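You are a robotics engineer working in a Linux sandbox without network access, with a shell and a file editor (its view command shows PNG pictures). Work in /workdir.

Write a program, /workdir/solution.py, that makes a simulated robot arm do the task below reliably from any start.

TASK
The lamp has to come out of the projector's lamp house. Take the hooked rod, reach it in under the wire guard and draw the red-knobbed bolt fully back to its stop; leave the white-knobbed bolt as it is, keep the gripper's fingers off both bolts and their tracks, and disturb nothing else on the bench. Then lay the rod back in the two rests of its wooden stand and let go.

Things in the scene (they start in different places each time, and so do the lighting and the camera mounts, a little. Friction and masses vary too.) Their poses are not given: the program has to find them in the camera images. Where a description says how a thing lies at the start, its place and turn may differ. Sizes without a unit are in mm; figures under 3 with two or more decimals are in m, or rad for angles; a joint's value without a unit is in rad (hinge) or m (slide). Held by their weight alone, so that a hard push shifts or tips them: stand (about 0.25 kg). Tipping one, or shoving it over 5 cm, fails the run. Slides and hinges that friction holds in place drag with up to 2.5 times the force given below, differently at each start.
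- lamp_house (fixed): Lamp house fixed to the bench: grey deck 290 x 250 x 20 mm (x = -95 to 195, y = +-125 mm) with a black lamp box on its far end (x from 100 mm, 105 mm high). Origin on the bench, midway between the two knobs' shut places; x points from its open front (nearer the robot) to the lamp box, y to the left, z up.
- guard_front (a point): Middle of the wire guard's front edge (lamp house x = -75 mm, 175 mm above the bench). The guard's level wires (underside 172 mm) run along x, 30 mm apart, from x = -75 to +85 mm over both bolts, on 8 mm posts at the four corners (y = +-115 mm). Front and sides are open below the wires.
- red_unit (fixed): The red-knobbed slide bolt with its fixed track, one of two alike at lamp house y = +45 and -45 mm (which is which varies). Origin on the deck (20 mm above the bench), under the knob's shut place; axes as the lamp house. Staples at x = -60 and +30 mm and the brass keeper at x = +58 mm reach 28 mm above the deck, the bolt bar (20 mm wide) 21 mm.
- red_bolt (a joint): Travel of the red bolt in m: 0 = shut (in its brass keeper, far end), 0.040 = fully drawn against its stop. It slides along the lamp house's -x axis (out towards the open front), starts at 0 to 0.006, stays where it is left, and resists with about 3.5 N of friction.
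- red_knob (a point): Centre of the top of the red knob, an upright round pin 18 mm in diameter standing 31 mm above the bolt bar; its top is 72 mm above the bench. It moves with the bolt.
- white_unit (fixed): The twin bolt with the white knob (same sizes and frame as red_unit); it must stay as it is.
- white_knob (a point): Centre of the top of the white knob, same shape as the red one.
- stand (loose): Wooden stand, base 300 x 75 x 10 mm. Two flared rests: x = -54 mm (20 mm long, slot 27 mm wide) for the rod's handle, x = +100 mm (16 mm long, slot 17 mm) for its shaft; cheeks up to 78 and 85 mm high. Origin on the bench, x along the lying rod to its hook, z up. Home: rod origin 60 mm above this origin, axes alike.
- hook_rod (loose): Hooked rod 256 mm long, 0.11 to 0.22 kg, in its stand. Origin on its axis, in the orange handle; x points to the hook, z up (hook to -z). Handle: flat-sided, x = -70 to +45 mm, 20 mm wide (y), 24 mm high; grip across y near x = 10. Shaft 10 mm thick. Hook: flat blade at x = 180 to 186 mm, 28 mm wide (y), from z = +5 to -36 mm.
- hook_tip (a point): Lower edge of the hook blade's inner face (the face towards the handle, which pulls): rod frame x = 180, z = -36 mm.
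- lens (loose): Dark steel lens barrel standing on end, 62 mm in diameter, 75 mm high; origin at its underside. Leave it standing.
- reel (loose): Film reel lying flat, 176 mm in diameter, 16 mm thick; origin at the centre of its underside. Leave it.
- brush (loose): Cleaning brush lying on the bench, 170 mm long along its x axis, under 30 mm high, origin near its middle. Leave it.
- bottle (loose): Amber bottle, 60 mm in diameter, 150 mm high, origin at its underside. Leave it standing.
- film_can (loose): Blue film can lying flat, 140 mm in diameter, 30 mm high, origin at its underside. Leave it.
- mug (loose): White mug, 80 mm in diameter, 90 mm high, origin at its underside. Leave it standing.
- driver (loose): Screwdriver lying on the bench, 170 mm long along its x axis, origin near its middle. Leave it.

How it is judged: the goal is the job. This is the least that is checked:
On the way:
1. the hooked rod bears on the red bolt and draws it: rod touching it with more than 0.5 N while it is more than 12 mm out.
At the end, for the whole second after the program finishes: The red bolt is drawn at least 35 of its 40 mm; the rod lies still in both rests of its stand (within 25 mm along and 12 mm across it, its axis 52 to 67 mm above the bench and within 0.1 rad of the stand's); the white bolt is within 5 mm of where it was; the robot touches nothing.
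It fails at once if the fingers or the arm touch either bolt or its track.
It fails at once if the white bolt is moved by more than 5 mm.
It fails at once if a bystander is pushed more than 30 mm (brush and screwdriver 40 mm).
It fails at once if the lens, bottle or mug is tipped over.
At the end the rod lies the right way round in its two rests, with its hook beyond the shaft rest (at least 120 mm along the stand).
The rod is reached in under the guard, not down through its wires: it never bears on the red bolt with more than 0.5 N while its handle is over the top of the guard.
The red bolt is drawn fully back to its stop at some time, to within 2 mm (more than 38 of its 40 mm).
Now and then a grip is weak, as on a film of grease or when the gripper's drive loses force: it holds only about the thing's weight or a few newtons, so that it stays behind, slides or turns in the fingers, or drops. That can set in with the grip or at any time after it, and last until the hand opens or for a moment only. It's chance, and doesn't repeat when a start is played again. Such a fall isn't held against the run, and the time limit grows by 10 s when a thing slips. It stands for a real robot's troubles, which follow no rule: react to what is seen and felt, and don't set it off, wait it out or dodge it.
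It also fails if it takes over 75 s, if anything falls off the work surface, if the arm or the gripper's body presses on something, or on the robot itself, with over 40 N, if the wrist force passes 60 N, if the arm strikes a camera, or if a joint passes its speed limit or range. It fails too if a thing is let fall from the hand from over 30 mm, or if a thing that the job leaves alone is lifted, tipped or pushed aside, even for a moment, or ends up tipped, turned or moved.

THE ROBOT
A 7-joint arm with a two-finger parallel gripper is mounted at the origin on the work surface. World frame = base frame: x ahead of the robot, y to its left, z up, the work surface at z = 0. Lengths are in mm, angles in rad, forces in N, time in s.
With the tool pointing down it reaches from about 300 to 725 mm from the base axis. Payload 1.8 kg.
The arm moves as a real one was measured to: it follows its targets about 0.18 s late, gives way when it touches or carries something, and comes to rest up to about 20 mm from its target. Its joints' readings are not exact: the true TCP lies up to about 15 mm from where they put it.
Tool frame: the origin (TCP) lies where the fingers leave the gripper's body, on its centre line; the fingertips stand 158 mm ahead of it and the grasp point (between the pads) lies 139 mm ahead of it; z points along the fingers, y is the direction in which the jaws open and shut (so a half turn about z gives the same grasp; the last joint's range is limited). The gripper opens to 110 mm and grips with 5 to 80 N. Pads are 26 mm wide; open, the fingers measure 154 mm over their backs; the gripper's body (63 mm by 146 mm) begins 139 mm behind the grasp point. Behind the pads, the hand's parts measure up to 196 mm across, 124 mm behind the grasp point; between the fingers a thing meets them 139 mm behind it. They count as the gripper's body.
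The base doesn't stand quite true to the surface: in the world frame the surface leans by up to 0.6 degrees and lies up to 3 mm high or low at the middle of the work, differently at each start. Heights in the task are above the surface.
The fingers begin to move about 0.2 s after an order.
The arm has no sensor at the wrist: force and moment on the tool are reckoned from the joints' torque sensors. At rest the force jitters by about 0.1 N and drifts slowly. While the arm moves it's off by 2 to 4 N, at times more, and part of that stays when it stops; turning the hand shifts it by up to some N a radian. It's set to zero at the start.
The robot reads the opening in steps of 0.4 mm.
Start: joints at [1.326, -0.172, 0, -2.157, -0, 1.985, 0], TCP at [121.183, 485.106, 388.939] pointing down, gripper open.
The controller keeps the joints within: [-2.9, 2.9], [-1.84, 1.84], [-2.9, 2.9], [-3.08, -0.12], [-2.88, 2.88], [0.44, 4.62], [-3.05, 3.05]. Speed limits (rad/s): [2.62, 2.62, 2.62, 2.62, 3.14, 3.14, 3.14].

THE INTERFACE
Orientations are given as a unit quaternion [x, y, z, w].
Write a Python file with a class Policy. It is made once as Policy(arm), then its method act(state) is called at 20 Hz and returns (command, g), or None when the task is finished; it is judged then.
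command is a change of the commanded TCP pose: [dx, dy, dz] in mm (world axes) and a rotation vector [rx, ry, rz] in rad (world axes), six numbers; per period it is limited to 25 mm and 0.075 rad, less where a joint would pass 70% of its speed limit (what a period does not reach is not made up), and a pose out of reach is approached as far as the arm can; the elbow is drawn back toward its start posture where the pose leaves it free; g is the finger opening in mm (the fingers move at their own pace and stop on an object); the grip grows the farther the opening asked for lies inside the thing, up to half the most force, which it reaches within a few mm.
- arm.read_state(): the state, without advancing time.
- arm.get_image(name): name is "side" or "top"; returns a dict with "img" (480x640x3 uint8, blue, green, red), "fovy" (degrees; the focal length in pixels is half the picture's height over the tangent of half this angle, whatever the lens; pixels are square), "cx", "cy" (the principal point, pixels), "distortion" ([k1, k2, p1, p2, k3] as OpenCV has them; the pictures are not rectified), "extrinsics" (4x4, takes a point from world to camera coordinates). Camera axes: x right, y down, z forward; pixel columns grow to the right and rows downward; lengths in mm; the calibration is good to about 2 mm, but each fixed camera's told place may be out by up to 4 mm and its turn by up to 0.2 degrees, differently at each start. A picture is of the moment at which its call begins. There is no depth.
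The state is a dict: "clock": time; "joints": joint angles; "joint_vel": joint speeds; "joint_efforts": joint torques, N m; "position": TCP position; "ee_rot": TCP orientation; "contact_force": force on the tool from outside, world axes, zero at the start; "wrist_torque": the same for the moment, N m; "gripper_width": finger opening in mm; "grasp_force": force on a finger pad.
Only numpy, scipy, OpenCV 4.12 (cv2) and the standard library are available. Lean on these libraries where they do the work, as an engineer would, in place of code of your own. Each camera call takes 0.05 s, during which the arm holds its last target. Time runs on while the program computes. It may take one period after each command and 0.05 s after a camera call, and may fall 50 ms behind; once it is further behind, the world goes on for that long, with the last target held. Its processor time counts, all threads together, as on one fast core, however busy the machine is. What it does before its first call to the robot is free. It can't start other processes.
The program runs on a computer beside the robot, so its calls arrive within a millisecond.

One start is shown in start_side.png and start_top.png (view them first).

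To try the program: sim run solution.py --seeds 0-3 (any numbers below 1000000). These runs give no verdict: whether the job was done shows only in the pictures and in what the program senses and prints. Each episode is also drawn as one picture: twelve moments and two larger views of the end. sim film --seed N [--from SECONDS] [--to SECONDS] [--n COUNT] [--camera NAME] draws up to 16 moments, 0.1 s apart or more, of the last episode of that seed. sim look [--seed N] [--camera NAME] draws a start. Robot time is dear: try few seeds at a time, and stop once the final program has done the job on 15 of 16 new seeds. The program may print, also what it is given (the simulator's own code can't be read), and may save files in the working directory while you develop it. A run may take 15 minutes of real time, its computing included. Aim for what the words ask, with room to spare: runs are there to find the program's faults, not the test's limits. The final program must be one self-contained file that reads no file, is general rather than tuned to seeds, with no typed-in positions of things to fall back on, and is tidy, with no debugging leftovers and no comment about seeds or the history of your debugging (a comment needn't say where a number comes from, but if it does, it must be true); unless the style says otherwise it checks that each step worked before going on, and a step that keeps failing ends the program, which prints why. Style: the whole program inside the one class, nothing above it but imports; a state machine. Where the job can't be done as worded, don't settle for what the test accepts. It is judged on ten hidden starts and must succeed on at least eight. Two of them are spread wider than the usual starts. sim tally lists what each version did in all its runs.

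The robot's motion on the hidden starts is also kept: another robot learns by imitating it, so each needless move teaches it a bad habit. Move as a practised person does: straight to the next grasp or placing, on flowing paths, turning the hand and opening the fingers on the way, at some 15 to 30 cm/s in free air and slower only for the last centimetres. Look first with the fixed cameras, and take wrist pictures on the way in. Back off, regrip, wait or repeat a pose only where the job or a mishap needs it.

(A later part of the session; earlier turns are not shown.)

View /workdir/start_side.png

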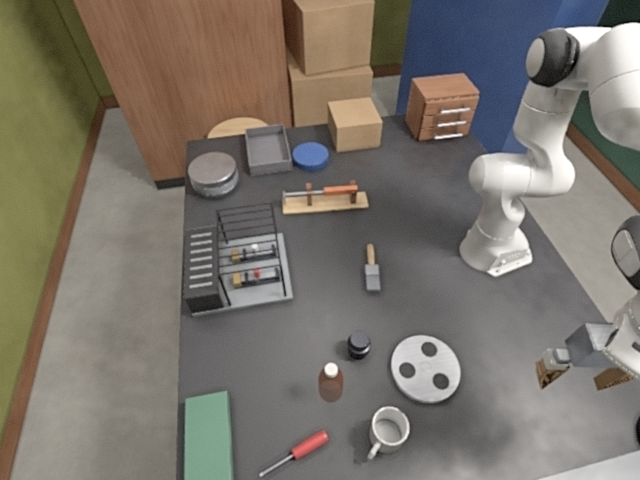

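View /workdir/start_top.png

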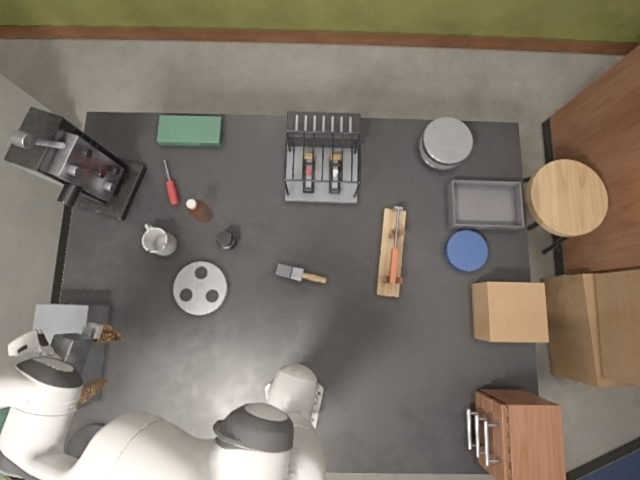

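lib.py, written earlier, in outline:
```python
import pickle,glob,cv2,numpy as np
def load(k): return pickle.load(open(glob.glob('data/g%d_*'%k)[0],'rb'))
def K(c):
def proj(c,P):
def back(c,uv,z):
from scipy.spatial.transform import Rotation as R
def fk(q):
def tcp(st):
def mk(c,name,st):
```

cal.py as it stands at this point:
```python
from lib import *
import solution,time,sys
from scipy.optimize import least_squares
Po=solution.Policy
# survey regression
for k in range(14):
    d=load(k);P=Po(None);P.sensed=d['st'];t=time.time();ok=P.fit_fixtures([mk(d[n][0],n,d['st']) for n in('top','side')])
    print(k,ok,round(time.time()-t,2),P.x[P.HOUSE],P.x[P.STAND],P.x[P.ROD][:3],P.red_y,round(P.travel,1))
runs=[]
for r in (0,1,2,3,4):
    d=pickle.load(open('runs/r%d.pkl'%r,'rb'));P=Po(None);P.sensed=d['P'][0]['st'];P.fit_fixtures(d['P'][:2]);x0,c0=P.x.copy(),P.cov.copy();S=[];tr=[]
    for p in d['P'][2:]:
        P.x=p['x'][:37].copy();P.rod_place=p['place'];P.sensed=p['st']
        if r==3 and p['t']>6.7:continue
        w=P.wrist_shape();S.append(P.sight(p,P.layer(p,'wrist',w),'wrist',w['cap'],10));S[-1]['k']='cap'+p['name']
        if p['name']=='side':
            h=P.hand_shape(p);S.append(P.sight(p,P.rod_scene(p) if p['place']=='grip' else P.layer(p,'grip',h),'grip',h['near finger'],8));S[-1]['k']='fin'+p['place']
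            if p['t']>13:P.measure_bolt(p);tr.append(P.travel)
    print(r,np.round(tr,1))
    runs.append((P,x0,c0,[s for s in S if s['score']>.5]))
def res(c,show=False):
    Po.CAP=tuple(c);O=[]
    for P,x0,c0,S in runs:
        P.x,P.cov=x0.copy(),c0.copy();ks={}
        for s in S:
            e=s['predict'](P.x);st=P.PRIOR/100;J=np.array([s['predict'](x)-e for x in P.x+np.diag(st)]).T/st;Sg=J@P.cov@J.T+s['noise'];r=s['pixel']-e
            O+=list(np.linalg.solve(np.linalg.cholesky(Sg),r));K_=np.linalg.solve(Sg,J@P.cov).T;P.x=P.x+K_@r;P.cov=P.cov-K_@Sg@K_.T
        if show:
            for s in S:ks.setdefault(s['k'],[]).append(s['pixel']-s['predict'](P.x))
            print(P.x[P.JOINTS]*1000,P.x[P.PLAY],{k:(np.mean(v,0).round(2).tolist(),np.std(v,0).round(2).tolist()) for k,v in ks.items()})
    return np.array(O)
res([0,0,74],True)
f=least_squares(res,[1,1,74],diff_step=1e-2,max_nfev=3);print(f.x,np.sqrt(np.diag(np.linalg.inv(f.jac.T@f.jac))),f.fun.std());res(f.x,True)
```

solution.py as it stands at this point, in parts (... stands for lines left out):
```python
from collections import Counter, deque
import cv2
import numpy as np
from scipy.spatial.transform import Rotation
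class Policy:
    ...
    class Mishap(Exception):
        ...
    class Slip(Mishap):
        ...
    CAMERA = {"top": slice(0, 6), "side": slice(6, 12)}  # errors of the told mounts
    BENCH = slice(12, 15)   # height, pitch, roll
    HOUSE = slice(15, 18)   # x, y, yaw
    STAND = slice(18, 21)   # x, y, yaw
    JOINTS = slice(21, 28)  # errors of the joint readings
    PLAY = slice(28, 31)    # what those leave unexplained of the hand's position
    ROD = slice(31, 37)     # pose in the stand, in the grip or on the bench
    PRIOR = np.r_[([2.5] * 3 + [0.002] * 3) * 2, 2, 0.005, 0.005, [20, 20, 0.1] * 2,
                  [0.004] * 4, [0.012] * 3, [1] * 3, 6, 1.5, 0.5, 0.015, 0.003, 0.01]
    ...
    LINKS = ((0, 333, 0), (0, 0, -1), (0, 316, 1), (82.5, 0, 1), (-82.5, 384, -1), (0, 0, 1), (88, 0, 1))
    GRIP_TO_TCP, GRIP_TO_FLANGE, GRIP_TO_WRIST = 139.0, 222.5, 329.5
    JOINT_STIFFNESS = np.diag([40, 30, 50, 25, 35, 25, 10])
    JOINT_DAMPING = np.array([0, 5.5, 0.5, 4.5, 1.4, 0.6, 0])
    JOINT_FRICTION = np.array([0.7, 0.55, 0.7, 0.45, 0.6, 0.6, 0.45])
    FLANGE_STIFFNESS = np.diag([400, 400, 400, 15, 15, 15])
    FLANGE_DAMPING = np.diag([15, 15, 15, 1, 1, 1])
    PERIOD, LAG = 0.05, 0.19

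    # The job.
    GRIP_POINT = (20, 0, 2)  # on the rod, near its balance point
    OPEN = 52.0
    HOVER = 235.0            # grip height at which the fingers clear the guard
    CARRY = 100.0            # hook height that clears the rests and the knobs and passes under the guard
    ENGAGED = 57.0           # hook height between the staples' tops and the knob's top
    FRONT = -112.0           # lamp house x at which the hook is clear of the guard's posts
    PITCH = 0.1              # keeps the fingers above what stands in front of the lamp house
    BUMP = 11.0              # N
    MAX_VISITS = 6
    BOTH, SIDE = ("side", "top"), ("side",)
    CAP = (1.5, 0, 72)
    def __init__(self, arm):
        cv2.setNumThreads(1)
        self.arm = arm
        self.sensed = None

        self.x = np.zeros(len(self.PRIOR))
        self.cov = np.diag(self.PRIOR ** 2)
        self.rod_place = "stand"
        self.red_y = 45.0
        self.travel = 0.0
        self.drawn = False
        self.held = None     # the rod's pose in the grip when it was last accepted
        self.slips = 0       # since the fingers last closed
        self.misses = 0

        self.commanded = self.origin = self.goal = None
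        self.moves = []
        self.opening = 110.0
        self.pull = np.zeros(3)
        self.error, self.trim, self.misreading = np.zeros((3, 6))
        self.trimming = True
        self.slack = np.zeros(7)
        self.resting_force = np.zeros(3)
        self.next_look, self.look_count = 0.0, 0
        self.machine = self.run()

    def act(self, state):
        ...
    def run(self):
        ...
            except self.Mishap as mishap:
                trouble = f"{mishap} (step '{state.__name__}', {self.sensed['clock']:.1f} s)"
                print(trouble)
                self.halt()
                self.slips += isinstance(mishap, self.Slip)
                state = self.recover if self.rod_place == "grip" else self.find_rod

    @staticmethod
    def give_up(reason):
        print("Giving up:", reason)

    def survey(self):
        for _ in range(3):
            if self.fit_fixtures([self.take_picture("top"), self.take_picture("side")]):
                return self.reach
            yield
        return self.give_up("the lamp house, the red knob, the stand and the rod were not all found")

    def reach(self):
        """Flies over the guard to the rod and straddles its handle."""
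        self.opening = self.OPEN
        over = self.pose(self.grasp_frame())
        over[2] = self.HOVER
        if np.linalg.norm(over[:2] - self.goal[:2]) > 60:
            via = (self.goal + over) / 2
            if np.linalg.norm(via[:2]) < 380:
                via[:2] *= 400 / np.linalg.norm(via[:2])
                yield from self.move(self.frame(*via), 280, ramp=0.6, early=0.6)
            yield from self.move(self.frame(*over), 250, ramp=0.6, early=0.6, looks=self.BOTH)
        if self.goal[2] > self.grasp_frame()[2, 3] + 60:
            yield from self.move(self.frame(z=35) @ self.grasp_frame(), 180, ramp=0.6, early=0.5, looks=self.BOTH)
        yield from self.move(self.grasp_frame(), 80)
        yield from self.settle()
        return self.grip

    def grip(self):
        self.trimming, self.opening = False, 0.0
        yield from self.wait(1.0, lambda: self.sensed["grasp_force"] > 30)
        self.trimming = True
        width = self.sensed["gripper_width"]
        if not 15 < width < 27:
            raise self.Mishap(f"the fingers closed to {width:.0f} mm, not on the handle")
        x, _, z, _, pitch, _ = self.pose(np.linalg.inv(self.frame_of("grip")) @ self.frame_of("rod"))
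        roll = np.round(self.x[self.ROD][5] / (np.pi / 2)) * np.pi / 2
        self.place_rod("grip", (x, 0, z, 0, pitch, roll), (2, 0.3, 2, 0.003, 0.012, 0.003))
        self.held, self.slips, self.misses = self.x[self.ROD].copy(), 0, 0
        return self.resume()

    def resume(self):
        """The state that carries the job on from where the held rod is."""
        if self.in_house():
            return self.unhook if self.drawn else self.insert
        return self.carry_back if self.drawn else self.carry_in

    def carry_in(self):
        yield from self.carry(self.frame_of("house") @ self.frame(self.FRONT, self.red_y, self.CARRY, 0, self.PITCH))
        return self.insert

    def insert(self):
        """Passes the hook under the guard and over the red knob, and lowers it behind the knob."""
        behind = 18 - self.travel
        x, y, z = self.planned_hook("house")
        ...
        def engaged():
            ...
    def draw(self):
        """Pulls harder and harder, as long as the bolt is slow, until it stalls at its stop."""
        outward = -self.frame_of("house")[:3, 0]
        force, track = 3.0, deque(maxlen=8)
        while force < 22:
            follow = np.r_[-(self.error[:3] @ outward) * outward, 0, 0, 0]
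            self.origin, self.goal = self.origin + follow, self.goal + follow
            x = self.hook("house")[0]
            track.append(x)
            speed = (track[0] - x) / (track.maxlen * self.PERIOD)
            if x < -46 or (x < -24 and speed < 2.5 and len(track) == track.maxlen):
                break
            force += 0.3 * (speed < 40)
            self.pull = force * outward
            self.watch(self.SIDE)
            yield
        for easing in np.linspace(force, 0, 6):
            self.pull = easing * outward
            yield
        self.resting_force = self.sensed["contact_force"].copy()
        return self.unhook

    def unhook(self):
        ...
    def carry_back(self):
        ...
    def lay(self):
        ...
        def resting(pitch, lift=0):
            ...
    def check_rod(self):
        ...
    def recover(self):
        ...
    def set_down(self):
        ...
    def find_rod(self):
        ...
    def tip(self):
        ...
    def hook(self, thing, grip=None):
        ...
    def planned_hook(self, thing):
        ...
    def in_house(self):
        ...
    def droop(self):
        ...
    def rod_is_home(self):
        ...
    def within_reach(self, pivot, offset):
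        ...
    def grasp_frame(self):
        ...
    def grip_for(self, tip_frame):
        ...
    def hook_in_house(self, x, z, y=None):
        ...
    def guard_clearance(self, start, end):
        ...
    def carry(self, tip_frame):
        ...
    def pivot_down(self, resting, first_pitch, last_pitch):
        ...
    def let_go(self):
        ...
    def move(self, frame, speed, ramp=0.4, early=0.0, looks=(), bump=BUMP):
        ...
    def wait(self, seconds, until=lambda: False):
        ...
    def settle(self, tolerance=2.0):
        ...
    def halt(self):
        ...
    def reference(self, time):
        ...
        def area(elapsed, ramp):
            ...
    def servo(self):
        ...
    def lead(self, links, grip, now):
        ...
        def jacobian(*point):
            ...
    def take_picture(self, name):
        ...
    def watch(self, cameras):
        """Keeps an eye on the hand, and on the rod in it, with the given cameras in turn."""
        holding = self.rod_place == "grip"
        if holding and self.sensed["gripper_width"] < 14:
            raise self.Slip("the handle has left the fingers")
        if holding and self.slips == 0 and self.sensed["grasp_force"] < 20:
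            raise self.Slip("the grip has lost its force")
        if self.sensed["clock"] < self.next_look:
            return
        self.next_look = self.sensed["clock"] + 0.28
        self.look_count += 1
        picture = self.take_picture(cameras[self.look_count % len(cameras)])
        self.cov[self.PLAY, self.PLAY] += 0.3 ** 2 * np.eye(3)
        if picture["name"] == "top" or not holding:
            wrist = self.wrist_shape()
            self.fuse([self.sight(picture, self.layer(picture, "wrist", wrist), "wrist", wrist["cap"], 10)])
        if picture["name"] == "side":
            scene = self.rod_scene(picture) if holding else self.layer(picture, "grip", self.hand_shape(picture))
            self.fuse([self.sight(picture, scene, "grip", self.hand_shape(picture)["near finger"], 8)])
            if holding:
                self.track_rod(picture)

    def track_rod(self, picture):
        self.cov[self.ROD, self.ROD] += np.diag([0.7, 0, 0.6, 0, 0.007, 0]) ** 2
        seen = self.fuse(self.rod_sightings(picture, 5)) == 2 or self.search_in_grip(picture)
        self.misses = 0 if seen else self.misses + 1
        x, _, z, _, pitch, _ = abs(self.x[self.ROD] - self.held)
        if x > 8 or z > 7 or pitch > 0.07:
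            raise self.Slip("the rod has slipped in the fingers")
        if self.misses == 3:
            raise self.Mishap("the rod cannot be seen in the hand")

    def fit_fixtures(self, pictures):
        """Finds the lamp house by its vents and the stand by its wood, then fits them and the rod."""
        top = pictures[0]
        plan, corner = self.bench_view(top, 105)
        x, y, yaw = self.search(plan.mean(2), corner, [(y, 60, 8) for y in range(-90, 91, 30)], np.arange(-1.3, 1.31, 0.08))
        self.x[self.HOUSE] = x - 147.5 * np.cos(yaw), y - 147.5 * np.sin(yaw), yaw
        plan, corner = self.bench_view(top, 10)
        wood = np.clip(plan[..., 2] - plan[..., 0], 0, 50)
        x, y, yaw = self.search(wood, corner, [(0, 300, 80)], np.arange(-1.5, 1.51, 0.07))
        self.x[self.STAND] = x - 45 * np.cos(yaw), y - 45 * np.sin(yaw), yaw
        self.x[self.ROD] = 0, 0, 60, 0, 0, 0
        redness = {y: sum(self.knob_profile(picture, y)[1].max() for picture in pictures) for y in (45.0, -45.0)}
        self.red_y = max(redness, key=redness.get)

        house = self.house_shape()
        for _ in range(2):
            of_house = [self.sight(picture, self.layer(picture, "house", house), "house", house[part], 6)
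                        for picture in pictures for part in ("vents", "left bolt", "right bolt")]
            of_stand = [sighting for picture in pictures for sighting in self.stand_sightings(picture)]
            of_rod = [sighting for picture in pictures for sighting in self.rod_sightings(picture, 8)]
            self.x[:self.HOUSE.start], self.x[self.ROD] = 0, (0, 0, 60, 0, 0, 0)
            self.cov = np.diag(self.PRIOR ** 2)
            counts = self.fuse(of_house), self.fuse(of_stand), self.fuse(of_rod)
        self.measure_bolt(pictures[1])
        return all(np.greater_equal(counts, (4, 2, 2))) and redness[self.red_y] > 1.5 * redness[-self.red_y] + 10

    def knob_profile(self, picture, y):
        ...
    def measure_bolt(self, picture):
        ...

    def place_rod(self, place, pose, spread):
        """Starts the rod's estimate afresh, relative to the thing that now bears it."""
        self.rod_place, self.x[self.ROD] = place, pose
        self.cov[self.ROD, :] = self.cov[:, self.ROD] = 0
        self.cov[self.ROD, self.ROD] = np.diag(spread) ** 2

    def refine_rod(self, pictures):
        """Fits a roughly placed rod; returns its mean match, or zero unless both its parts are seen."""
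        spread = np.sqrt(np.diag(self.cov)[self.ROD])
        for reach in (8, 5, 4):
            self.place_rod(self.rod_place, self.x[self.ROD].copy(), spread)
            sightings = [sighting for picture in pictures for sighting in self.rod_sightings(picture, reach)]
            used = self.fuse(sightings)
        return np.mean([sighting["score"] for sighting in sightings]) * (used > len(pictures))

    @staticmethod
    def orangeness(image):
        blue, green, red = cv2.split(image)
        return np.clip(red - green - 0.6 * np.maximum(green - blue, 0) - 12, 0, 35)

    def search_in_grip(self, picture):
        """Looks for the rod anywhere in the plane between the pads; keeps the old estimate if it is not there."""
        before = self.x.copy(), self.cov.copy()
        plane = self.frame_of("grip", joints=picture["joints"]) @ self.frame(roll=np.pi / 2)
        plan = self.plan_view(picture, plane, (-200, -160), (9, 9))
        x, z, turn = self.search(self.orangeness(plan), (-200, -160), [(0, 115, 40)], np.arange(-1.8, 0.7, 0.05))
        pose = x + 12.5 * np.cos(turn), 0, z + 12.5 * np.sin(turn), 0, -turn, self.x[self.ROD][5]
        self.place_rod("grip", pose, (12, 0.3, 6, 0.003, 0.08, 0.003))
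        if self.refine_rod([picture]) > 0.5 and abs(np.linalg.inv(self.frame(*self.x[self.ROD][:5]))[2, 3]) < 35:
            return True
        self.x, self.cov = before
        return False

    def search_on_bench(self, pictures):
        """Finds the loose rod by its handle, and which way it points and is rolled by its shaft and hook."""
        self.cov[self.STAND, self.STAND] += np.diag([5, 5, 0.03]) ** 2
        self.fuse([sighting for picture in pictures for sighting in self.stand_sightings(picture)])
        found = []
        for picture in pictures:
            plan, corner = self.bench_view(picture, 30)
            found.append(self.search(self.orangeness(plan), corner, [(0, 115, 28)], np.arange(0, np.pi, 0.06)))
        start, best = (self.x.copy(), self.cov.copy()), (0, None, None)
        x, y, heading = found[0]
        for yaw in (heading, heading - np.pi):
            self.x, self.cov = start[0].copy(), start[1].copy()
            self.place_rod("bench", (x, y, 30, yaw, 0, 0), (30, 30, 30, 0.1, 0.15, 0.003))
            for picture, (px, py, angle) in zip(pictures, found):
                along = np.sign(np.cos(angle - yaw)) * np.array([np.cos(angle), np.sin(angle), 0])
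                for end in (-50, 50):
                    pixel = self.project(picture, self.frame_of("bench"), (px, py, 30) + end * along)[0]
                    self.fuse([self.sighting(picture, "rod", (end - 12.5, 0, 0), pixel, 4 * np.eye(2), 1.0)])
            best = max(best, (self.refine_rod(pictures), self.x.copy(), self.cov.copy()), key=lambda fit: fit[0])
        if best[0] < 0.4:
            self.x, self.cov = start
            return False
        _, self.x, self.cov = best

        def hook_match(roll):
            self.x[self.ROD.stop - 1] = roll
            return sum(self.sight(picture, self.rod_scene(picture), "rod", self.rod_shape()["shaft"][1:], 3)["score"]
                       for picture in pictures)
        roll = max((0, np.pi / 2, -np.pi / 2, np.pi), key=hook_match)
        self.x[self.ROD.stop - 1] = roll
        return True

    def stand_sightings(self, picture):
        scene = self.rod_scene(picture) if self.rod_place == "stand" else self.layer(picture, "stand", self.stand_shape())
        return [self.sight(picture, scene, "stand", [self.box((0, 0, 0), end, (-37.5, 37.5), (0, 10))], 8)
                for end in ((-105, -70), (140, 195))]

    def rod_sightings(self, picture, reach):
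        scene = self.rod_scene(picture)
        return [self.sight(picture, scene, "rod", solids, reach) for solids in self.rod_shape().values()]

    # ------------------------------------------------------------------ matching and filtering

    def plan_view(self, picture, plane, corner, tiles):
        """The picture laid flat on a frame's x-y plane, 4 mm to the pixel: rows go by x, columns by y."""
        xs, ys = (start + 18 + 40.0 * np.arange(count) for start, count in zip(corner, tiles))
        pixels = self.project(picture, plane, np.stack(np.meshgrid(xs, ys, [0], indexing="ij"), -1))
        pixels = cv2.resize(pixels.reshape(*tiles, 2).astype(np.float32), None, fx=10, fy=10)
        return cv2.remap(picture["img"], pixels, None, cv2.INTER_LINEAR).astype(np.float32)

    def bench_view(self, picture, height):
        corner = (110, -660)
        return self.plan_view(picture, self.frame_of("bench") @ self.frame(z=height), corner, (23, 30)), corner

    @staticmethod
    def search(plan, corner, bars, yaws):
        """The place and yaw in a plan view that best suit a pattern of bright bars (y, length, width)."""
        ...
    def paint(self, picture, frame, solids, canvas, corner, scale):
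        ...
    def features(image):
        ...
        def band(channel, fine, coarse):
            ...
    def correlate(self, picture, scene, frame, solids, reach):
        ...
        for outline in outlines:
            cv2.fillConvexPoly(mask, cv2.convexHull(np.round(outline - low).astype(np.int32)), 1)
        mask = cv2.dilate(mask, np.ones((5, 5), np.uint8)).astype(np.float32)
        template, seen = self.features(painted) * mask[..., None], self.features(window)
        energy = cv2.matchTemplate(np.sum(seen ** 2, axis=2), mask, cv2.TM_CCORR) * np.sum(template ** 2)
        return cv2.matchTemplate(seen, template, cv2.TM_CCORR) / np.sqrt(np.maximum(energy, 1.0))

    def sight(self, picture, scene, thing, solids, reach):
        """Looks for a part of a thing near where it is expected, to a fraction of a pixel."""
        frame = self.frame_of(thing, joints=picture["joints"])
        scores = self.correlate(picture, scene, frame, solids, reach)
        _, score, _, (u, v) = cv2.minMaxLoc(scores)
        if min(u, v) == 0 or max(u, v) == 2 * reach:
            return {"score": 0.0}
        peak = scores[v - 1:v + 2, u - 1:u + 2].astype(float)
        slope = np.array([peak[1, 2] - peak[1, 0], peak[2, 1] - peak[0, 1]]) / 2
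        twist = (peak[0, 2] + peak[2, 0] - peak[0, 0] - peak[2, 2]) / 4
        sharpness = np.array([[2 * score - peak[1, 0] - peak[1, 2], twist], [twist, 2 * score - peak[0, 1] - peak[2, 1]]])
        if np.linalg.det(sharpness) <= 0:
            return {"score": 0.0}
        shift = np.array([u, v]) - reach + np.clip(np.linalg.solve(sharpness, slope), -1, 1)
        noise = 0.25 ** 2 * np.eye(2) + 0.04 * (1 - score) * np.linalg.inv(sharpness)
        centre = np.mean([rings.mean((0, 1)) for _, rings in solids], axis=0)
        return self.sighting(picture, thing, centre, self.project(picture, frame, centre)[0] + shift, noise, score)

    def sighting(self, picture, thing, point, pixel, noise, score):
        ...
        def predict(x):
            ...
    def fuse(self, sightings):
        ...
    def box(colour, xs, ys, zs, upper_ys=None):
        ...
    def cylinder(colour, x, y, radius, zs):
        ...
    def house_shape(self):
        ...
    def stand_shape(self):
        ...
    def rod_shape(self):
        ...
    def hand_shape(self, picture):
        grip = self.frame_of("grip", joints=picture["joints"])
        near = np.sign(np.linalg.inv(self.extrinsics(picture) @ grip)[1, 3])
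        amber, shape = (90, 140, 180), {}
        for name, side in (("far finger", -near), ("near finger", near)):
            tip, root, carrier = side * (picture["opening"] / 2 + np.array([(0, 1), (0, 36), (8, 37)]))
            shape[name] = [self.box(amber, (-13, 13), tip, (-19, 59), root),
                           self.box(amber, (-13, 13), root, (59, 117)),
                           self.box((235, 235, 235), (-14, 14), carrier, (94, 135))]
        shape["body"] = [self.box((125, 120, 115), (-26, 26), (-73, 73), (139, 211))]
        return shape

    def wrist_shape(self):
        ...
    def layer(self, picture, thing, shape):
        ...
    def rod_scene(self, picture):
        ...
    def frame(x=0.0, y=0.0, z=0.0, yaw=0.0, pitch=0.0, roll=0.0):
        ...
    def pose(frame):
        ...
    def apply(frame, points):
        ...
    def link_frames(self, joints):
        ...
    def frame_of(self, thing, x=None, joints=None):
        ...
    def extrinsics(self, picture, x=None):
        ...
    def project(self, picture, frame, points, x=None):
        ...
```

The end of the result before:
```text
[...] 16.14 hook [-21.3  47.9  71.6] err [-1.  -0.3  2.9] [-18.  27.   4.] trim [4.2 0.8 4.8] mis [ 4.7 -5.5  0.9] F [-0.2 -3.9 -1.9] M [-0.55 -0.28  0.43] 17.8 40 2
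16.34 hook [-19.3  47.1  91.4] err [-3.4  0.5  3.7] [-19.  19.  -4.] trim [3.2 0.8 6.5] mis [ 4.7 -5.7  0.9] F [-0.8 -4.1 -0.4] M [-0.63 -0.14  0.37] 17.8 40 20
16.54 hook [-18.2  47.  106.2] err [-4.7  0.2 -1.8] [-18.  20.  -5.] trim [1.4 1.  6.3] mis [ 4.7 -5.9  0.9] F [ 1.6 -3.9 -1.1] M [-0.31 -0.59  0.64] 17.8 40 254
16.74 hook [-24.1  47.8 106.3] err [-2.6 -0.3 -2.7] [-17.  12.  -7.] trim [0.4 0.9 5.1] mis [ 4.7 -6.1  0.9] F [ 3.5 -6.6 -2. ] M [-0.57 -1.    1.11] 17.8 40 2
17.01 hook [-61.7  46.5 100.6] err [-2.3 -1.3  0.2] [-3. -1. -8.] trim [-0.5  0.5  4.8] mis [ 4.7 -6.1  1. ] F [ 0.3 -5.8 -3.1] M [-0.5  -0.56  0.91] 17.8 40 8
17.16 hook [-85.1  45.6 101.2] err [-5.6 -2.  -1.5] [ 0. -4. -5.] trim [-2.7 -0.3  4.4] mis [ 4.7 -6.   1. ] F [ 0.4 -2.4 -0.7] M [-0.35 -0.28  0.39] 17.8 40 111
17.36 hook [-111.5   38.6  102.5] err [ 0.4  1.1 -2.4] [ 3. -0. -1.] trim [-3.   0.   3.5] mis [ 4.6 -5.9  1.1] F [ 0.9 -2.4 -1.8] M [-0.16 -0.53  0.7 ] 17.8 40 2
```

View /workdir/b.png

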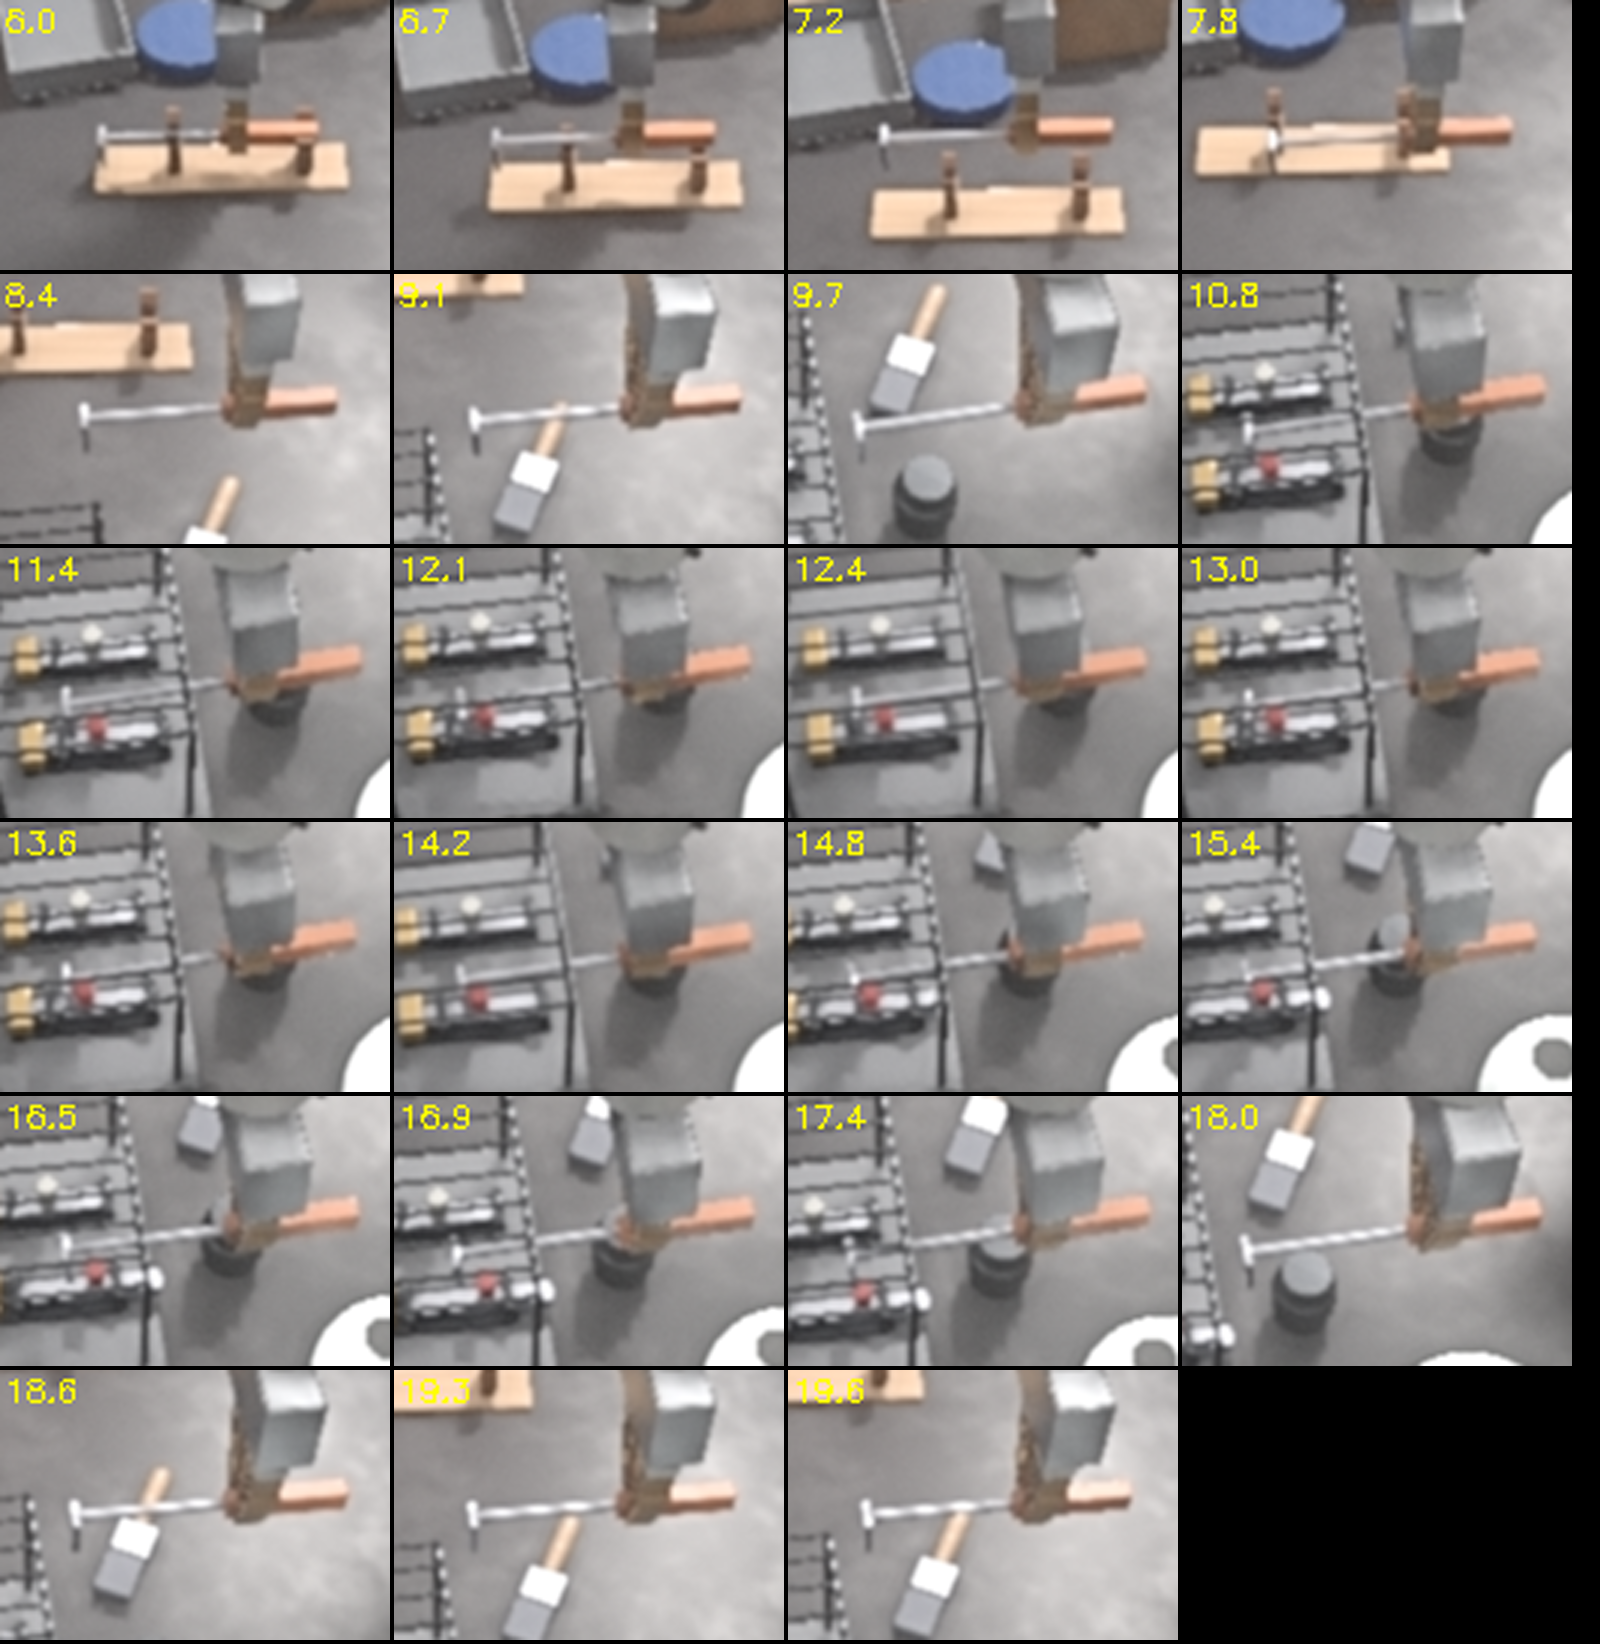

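```bash
cd /workdir; python3 - <<'E'
s=open('solution.py').read()
def rep(a,b,n=1):
    global s
    assert s.count(a)>=1,a
    s=s.replace(a,b)
def between(a,b,new):
    global s
    i=s.index(a);j=s.index(b,i);s=s[:i]+new+s[j:]
between("    @staticmethod\n    def features","    def sight(",'''    @staticmethod
    def features(image):
        """Fine brightness detail and broader colour contrast, both blind to even lighting."""
        planes = cv2.cvtColor(image.astype(np.float32), cv2.COLOR_BGR2YCrCb)

        def band(channels, fine, coarse):
            return np.atleast_3d(cv2.GaussianBlur(channels, None, fine) - cv2.GaussianBlur(channels, None, coarse))
        return band(planes[..., 0], 0.6, 2), band(planes[..., 1:], 1, 3)

    def silhouette(self, picture, frame, solids, corner, size):
        mask = np.zeros(size, np.uint8)
        for _, rings in solids:
            outline = np.round(self.project(picture, frame, rings) - corner).astype(np.int32)
            cv2.fillConvexPoly(mask, cv2.convexHull(outline), 1)
        return mask

    def correlate(self, picture, scene, frame, solids, reach, colour_share, cover):
        """How well the painted scene around some solids suits the picture, for each shift up to `reach` pixels.

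        What lies behind the layer `cover` is left out. Returns None if too little of the solids is in view.
        """
        scale, margin = 4, 6
        outline = self.project(picture, frame, np.concatenate([rings.reshape(-1, 3) for _, rings in solids]))
        low, high = np.floor(outline.min(0)).astype(int) - margin, np.ceil(outline.max(0)).astype(int) + margin
        if (low < reach).any() or (high + reach > picture["img"].shape[1::-1]).any():
            return None
        size = tuple(high - low)
        mask = self.silhouette(picture, frame, solids, low, size[::-1])
        clear = np.ones_like(mask)
        if cover:
            clear -= cv2.dilate(self.silhouette(picture, *cover, low, size[::-1]), np.ones((3, 3), np.uint8))
        if np.sum(mask * clear) < 0.4 * np.sum(mask):
            return None
        mask = (cv2.dilate(mask, np.ones((5, 5), np.uint8)) * clear).astype(np.float32)

        window = picture["img"][low[1] - reach:high[1] + reach, low[0] - reach:high[0] + reach]
        backdrop = cv2.blur(cv2.medianBlur(window, 17), (7, 7))[reach:-reach, reach:-reach]
        canvas = cv2.resize(backdrop, None, fx=scale, fy=scale)
        for layer_frame, layer_solids in scene:
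            self.paint(picture, layer_frame, layer_solids, canvas, low, scale)
        painted = cv2.resize(canvas, size, interpolation=cv2.INTER_AREA)
        scores = 0
        for share, drawn, seen in zip((1 - colour_share, colour_share), self.features(painted), self.features(window)):
            template = drawn * mask[..., None]
            energy = cv2.matchTemplate(np.sum(seen ** 2 + 1, axis=2), mask, cv2.TM_CCORR) * (np.sum(template ** 2) + 1)
            scores = scores + share * cv2.matchTemplate(seen, template, cv2.TM_CCORR) / np.sqrt(energy)
        return scores

''')
between("    def sight(","        _, score, _, (u, v) = cv2.minMaxLoc(scores)",'''    def sight(self, picture, scene, thing, solids, reach, colour_share=0.0, cover=None):
        """Looks for a part of a thing near where it is expected, to a fraction of a pixel."""
        frame = self.frame_of(thing, joints=picture["joints"])
        scores = self.correlate(picture, scene, frame, solids, reach, colour_share, cover)
        if scores is None:
            return {"score": 0.0, "hidden": True}
''')
rep('''house[part], 6)
                        for picture in pictures for part in ("vents", "left bolt", "right bolt")]''','''house[part], 6, share)
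                        for picture in pictures for part, share in (("vents", 0), ("left bolt", 0.4), ("right bolt", 0.4))]''')
rep("(0, 10))], 8)","(0, 10))], 8, 0.5)")
rep('["near finger"], 8)','["near finger"], 8, 0.55)')
between("    def rod_sightings","    # ------------------------------------------------------------------ matching",'''    def rod_sightings(self, picture, reach):
        """Sightings of the handle's rear and front, and of the shaft."""
        scene = self.rod_scene(picture)
        ends = [self.box((0, 0, 0), xs, (-10, 10), (-12, 12)) for xs in ((-70, -30), (-30, 45))]
        return ([self.sight(picture, scene, "rod", [end], reach, 0.75, scene[-1]) for end in ends]
                + [self.sight(picture, scene, "rod", self.rod_shape()["shaft"], reach, 0.0, scene[-1])])

    def fuse_rod(self, picture, reach):
        """Looks for the rod near where it is expected; returns its mean match, or zero if it is not there."""
        sightings = self.rod_sightings(picture, reach)
        rear, front, shaft = (self.fuse([sighting]) for sighting in sightings)
        found = (rear and (front or shaft)) or (front and shaft and "hidden" in sightings[0])
        return found * np.mean([sighting["score"] for sighting in sightings if "hidden" not in sighting] or 0)

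''')
between("    def track_rod","    def fit_fixtures",'''    def track_rod(self, picture):
        self.cov[self.ROD, self.ROD] += np.diag([0.7, 0, 0.6, 0, 0.007, 0]) ** 2
        if not self.fuse_rod(picture, 5):
            self.search_in_grip(picture)
        x, _, z, _, pitch, _ = abs(self.x[self.ROD] - self.held)
        if x > 8 or z > 7 or pitch > 0.08:
            raise self.Slip("the rod has slipped in the fingers")

''')
between("    def refine_rod","    def search_on_bench",'''    def refine_rod(self, pictures):
        """Fits a roughly placed rod; returns its mean match, or zero if it is not there."""
        spread = np.sqrt(np.diag(self.cov)[self.ROD])
        for reach in (8, 5, 4):
            self.place_rod(self.rod_place, self.x[self.ROD].copy(), spread)
            matches = [self.fuse_rod(picture, reach) for picture in pictures]
        return np.mean(matches)

    @staticmethod
    def orangeness(image):
        """From 0 for the bench, wood and fingers to 1 for the rod's handle."""
        blue, green, red = cv2.split(image.astype(np.float32))
        return np.clip((red - green - 0.6 * np.maximum(green - blue, 0) - 14) / 25, 0, 1)

    def search_in_grip(self, picture):
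        """Looks for the rod anywhere in the plane between the pads; keeps the old estimate if it is not there."""
        before = self.x.copy(), self.cov.copy()
        grip, cover = self.rod_scene(picture)[-1]
        orange = self.orangeness(picture["img"])
        orange[self.silhouette(picture, grip, cover, (0, 0), orange.shape) > 0] = 0.45
        plan = self.plan_view(dict(picture, img=orange), grip @ self.frame(roll=np.pi / 2), (-200, -160), (9, 9))
        x, z, turn = self.search(plan, (-200, -160), [(0, 115, 40)], np.arange(-1.8, 0.7, 0.05))
        pose = x + 12.5 * np.cos(turn), 0, z + 12.5 * np.sin(turn), 0, -turn, self.x[self.ROD][5]
        self.place_rod("grip", pose, (10, 0.3, 6, 0.003, 0.08, 0.003))
        if self.refine_rod([picture]) > 0.5 and abs(np.linalg.inv(self.frame(*self.x[self.ROD][:5]))[2, 3]) < 35:
            return True
        self.x, self.cov = before
        return False

''')
rep("        self.misses = 0\n","");rep("self.held, self.slips, self.misses = self.x[self.ROD].copy(), 0, 0","self.held, self.slips = self.x[self.ROD].copy(), 0")
rep("force += 0.3 * (speed < 40)","force += 0.45 if speed < 5 else 0.2 * (speed < 35)");rep("deque(maxlen=8)","deque(maxlen=6)");rep("ENGAGED = 57.0","ENGAGED = 56.0")
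open('solution.py','w').write(s)
E
cat > ev.py <<'E'
from lib import *
import solution,time,sys
Po=solution.Policy
ims=[]
for r in map(int,sys.argv[1:]):
    d=pickle.load(open('runs/r%d.pkl'%r,'rb'));P=Po(None);P.sensed=d['P'][0]['st'];ok=P.fit_fixtures(d['P'][:2]);c0=P.cov.copy();A=[];Fs=[];D=[];T=[];fail=[]
    for p in d['P'][2:]:
        if p['name']!='side':continue
        P.x=p['x'][:37].copy();P.rod_place=p['place'];P.sensed=p['st'];P.cov=c0*.01
        h=P.hand_shape(p);s=P.sight(p,P.rod_scene(p) if p['place']=='grip' else P.layer(p,'grip',h),'grip',h['near finger'],8,.55)
        if 'pixel' in s:Fs.append(np.r_[s['score'],s['pixel']-s['predict'](P.x)])
        if p['place']=='grip':
            x0=P.x[P.ROD].copy();P.place_rod('grip',x0,(1,.3,1,.003,.01,.003))
            A.append([s['score'] if 'hidden' not in s else np.nan for s in P.rod_sightings(p,5)])
            if not P.fuse_rod(p,5):fail.append(round(p['t'],1))
            t=time.time();f=P.search_in_grip(p);T.append(time.time()-t);D.append(np.r_[f,(P.x[P.ROD]-x0)[[0,2]],100*(P.x[P.ROD]-x0)[4]])
            if r==3:print(round(p['t'],1),f,P.x[P.ROD])
    Fs=np.array(Fs);D=np.array(D)
    print(r,ok,'finger',np.percentile(Fs[:,0],[5,50]),np.median(Fs[:,1:],0),Fs[:,1:].std(0),'rod',np.nanpercentile(A,5,axis=0),np.nanmedian(A,0),'fail',fail,'search',D[:,0].mean().round(2),np.median(D[:,1:],0),abs(D[:,1:]).max(0),round(np.mean(T),2))
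E
for r in "0 1" "2 3" "5 6" "7 8"; do python3 ev.py $r > "ev_$r.txt" & done; wait; cat ev_*.txt
```

```text
0 True finger [0.59 0.64] [-0.32 -0.02] [0.87 0.29] rod [0.72 0.71 0.64] [0.82 0.75 0.8 ] fail [] search 1.0 [0.08 0.19 0.04] [1.21 1.6  3.13] 0.39
1 True finger [0.3  0.44] [-0.42 -0.16] [1.24 0.53] rod [0.7  0.54 0.  ] [0.76 0.64 0.41] fail [] search 0.55 [-0.42 -0.03 -0.08] [3.49 3.64 9.23] 0.29
2 True finger [0.43 0.53] [-0.2  -0.07] [1.1  0.33] rod [0.75 0.56 0.67] [0.82 0.63 0.79] fail [] search 0.91 [-0.1  -0.26 -0.15] [1.52 1.89 4.57] 0.34
6.8 True [-9.47  0.01  0.13 -0.    0.   -0.  ]
7.0 True [-10.28   0.    -0.51  -0.    -0.    -0.  ]
7.3 True [-12.67   0.     0.55  -0.     0.1   -0.  ]
7.4 True [-13.53   0.     2.25  -0.     0.27  -0.  ]
7.7 True [-12.88   0.     2.65  -0.     0.4   -0.  ]
8.0 False [-10.77  -0.17   3.27  -0.     0.01  -0.  ]
8.5 False [-11.38  -0.07   2.17   0.     0.01  -0.  ]
8.9 False [-11.38  -0.06   2.     0.     0.01  -0.  ]
9.4 False [-11.23  -0.11   3.31   0.     0.01  -0.  ]
9.9 False [-10.97  -0.13   3.52   0.     0.01  -0.  ]
10.2 False [-11.05  -0.15   4.37   0.     0.01  -0.  ]
10.5 False [-10.93  -0.17   5.2    0.     0.01  -0.  ]
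10.7 False [-12.98  -0.22   6.87   0.     0.02  -0.  ]
12.0 False [-11.14  -0.21   6.51   0.     0.01  -0.  ]
13.7 False [-11.89  -0.21   6.2    0.     0.01  -0.  ]
13.9 False [-13.16  -0.36   7.83   0.     0.02  -0.  ]
14.2 False [-13.84  -0.22   7.94   0.     0.02  -0.  ]
14.3 False [-13.52  -0.19   7.72   0.     0.01  -0.  ]
14.8 True [-16.76   0.02   1.78  -0.     0.18  -0.  ]
15.2 False [-14.93  -0.16   8.49   0.     0.02  -0.  ]
15.7 True [-18.45   0.01   1.2   -0.     0.18  -0.  ]
15.9 True [-19.5   -0.     1.02  -0.     0.19  -0.  ]
16.4 True [-17.96   0.05   1.34   0.     0.19   0.  ]
3 True finger [0.38 0.53] [-0.15 -0.08] [1.09 0.4 ] rod [0.65 0.43 0.  ] [0.73 0.6  0.  ] fail [7.4, 7.7, 8.0, 8.5, 8.9, 9.4, 9.9, 10.2, 10.5, 10.7, 12.0, 13.7, 13.9, 14.2, 14.3, 14.8, 15.2] search 0.39 [0. 0. 0.] [ 4.9   6.92 39.42] 0.27
5 True finger [0.51 0.57] [-0.17 -0.01] [0.7  0.13] rod [0.67 0.53 0.  ] [0.76 0.71 0.72] fail [] search 0.86 [0.22 0.18 0.13] [1.47 1.08 2.01] 0.37
6 True finger [0.44 0.58] [0.06 0.12] [0.86 0.31] rod [0.74 0.66 0.  ] [0.81 0.71 0.36] fail [7.7, 8.0, 10.1, 10.4, 10.7, 11.0, 11.3, 11.3, 11.6, 11.9, 12.2, 12.5, 12.8, 13.1, 13.4, 13.7, 14.0, 14.3, 14.6, 14.9, 15.6, 15.9, 16.3, 16.5, 16.8, 18.1] search 0.22 [ 0.09 -0.32 -0.15] [1.84 2.85 3.72] 0.24
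7 True finger [0.48 0.54] [-0.03 -0.06] [0.85 0.28] rod [0.68 0.59 0.61] [0.78 0.68 0.8 ] fail [] search 0.47 [0.04 0.05 0.18] [2.04 1.59 2.2 ] 0.27
8 True finger [0.4 0.5] [-0.29  0.01] [0.72 0.27] rod [0.55 0.55 0.34] [0.7  0.63 0.6 ] fail [11.2, 11.4, 12.1, 12.1, 12.7, 13.3, 13.6, 17.1, 17.4] search 0.3 [-0.26 -0.28 -0.26] [2.99 2.68 3.89] 0.23
```

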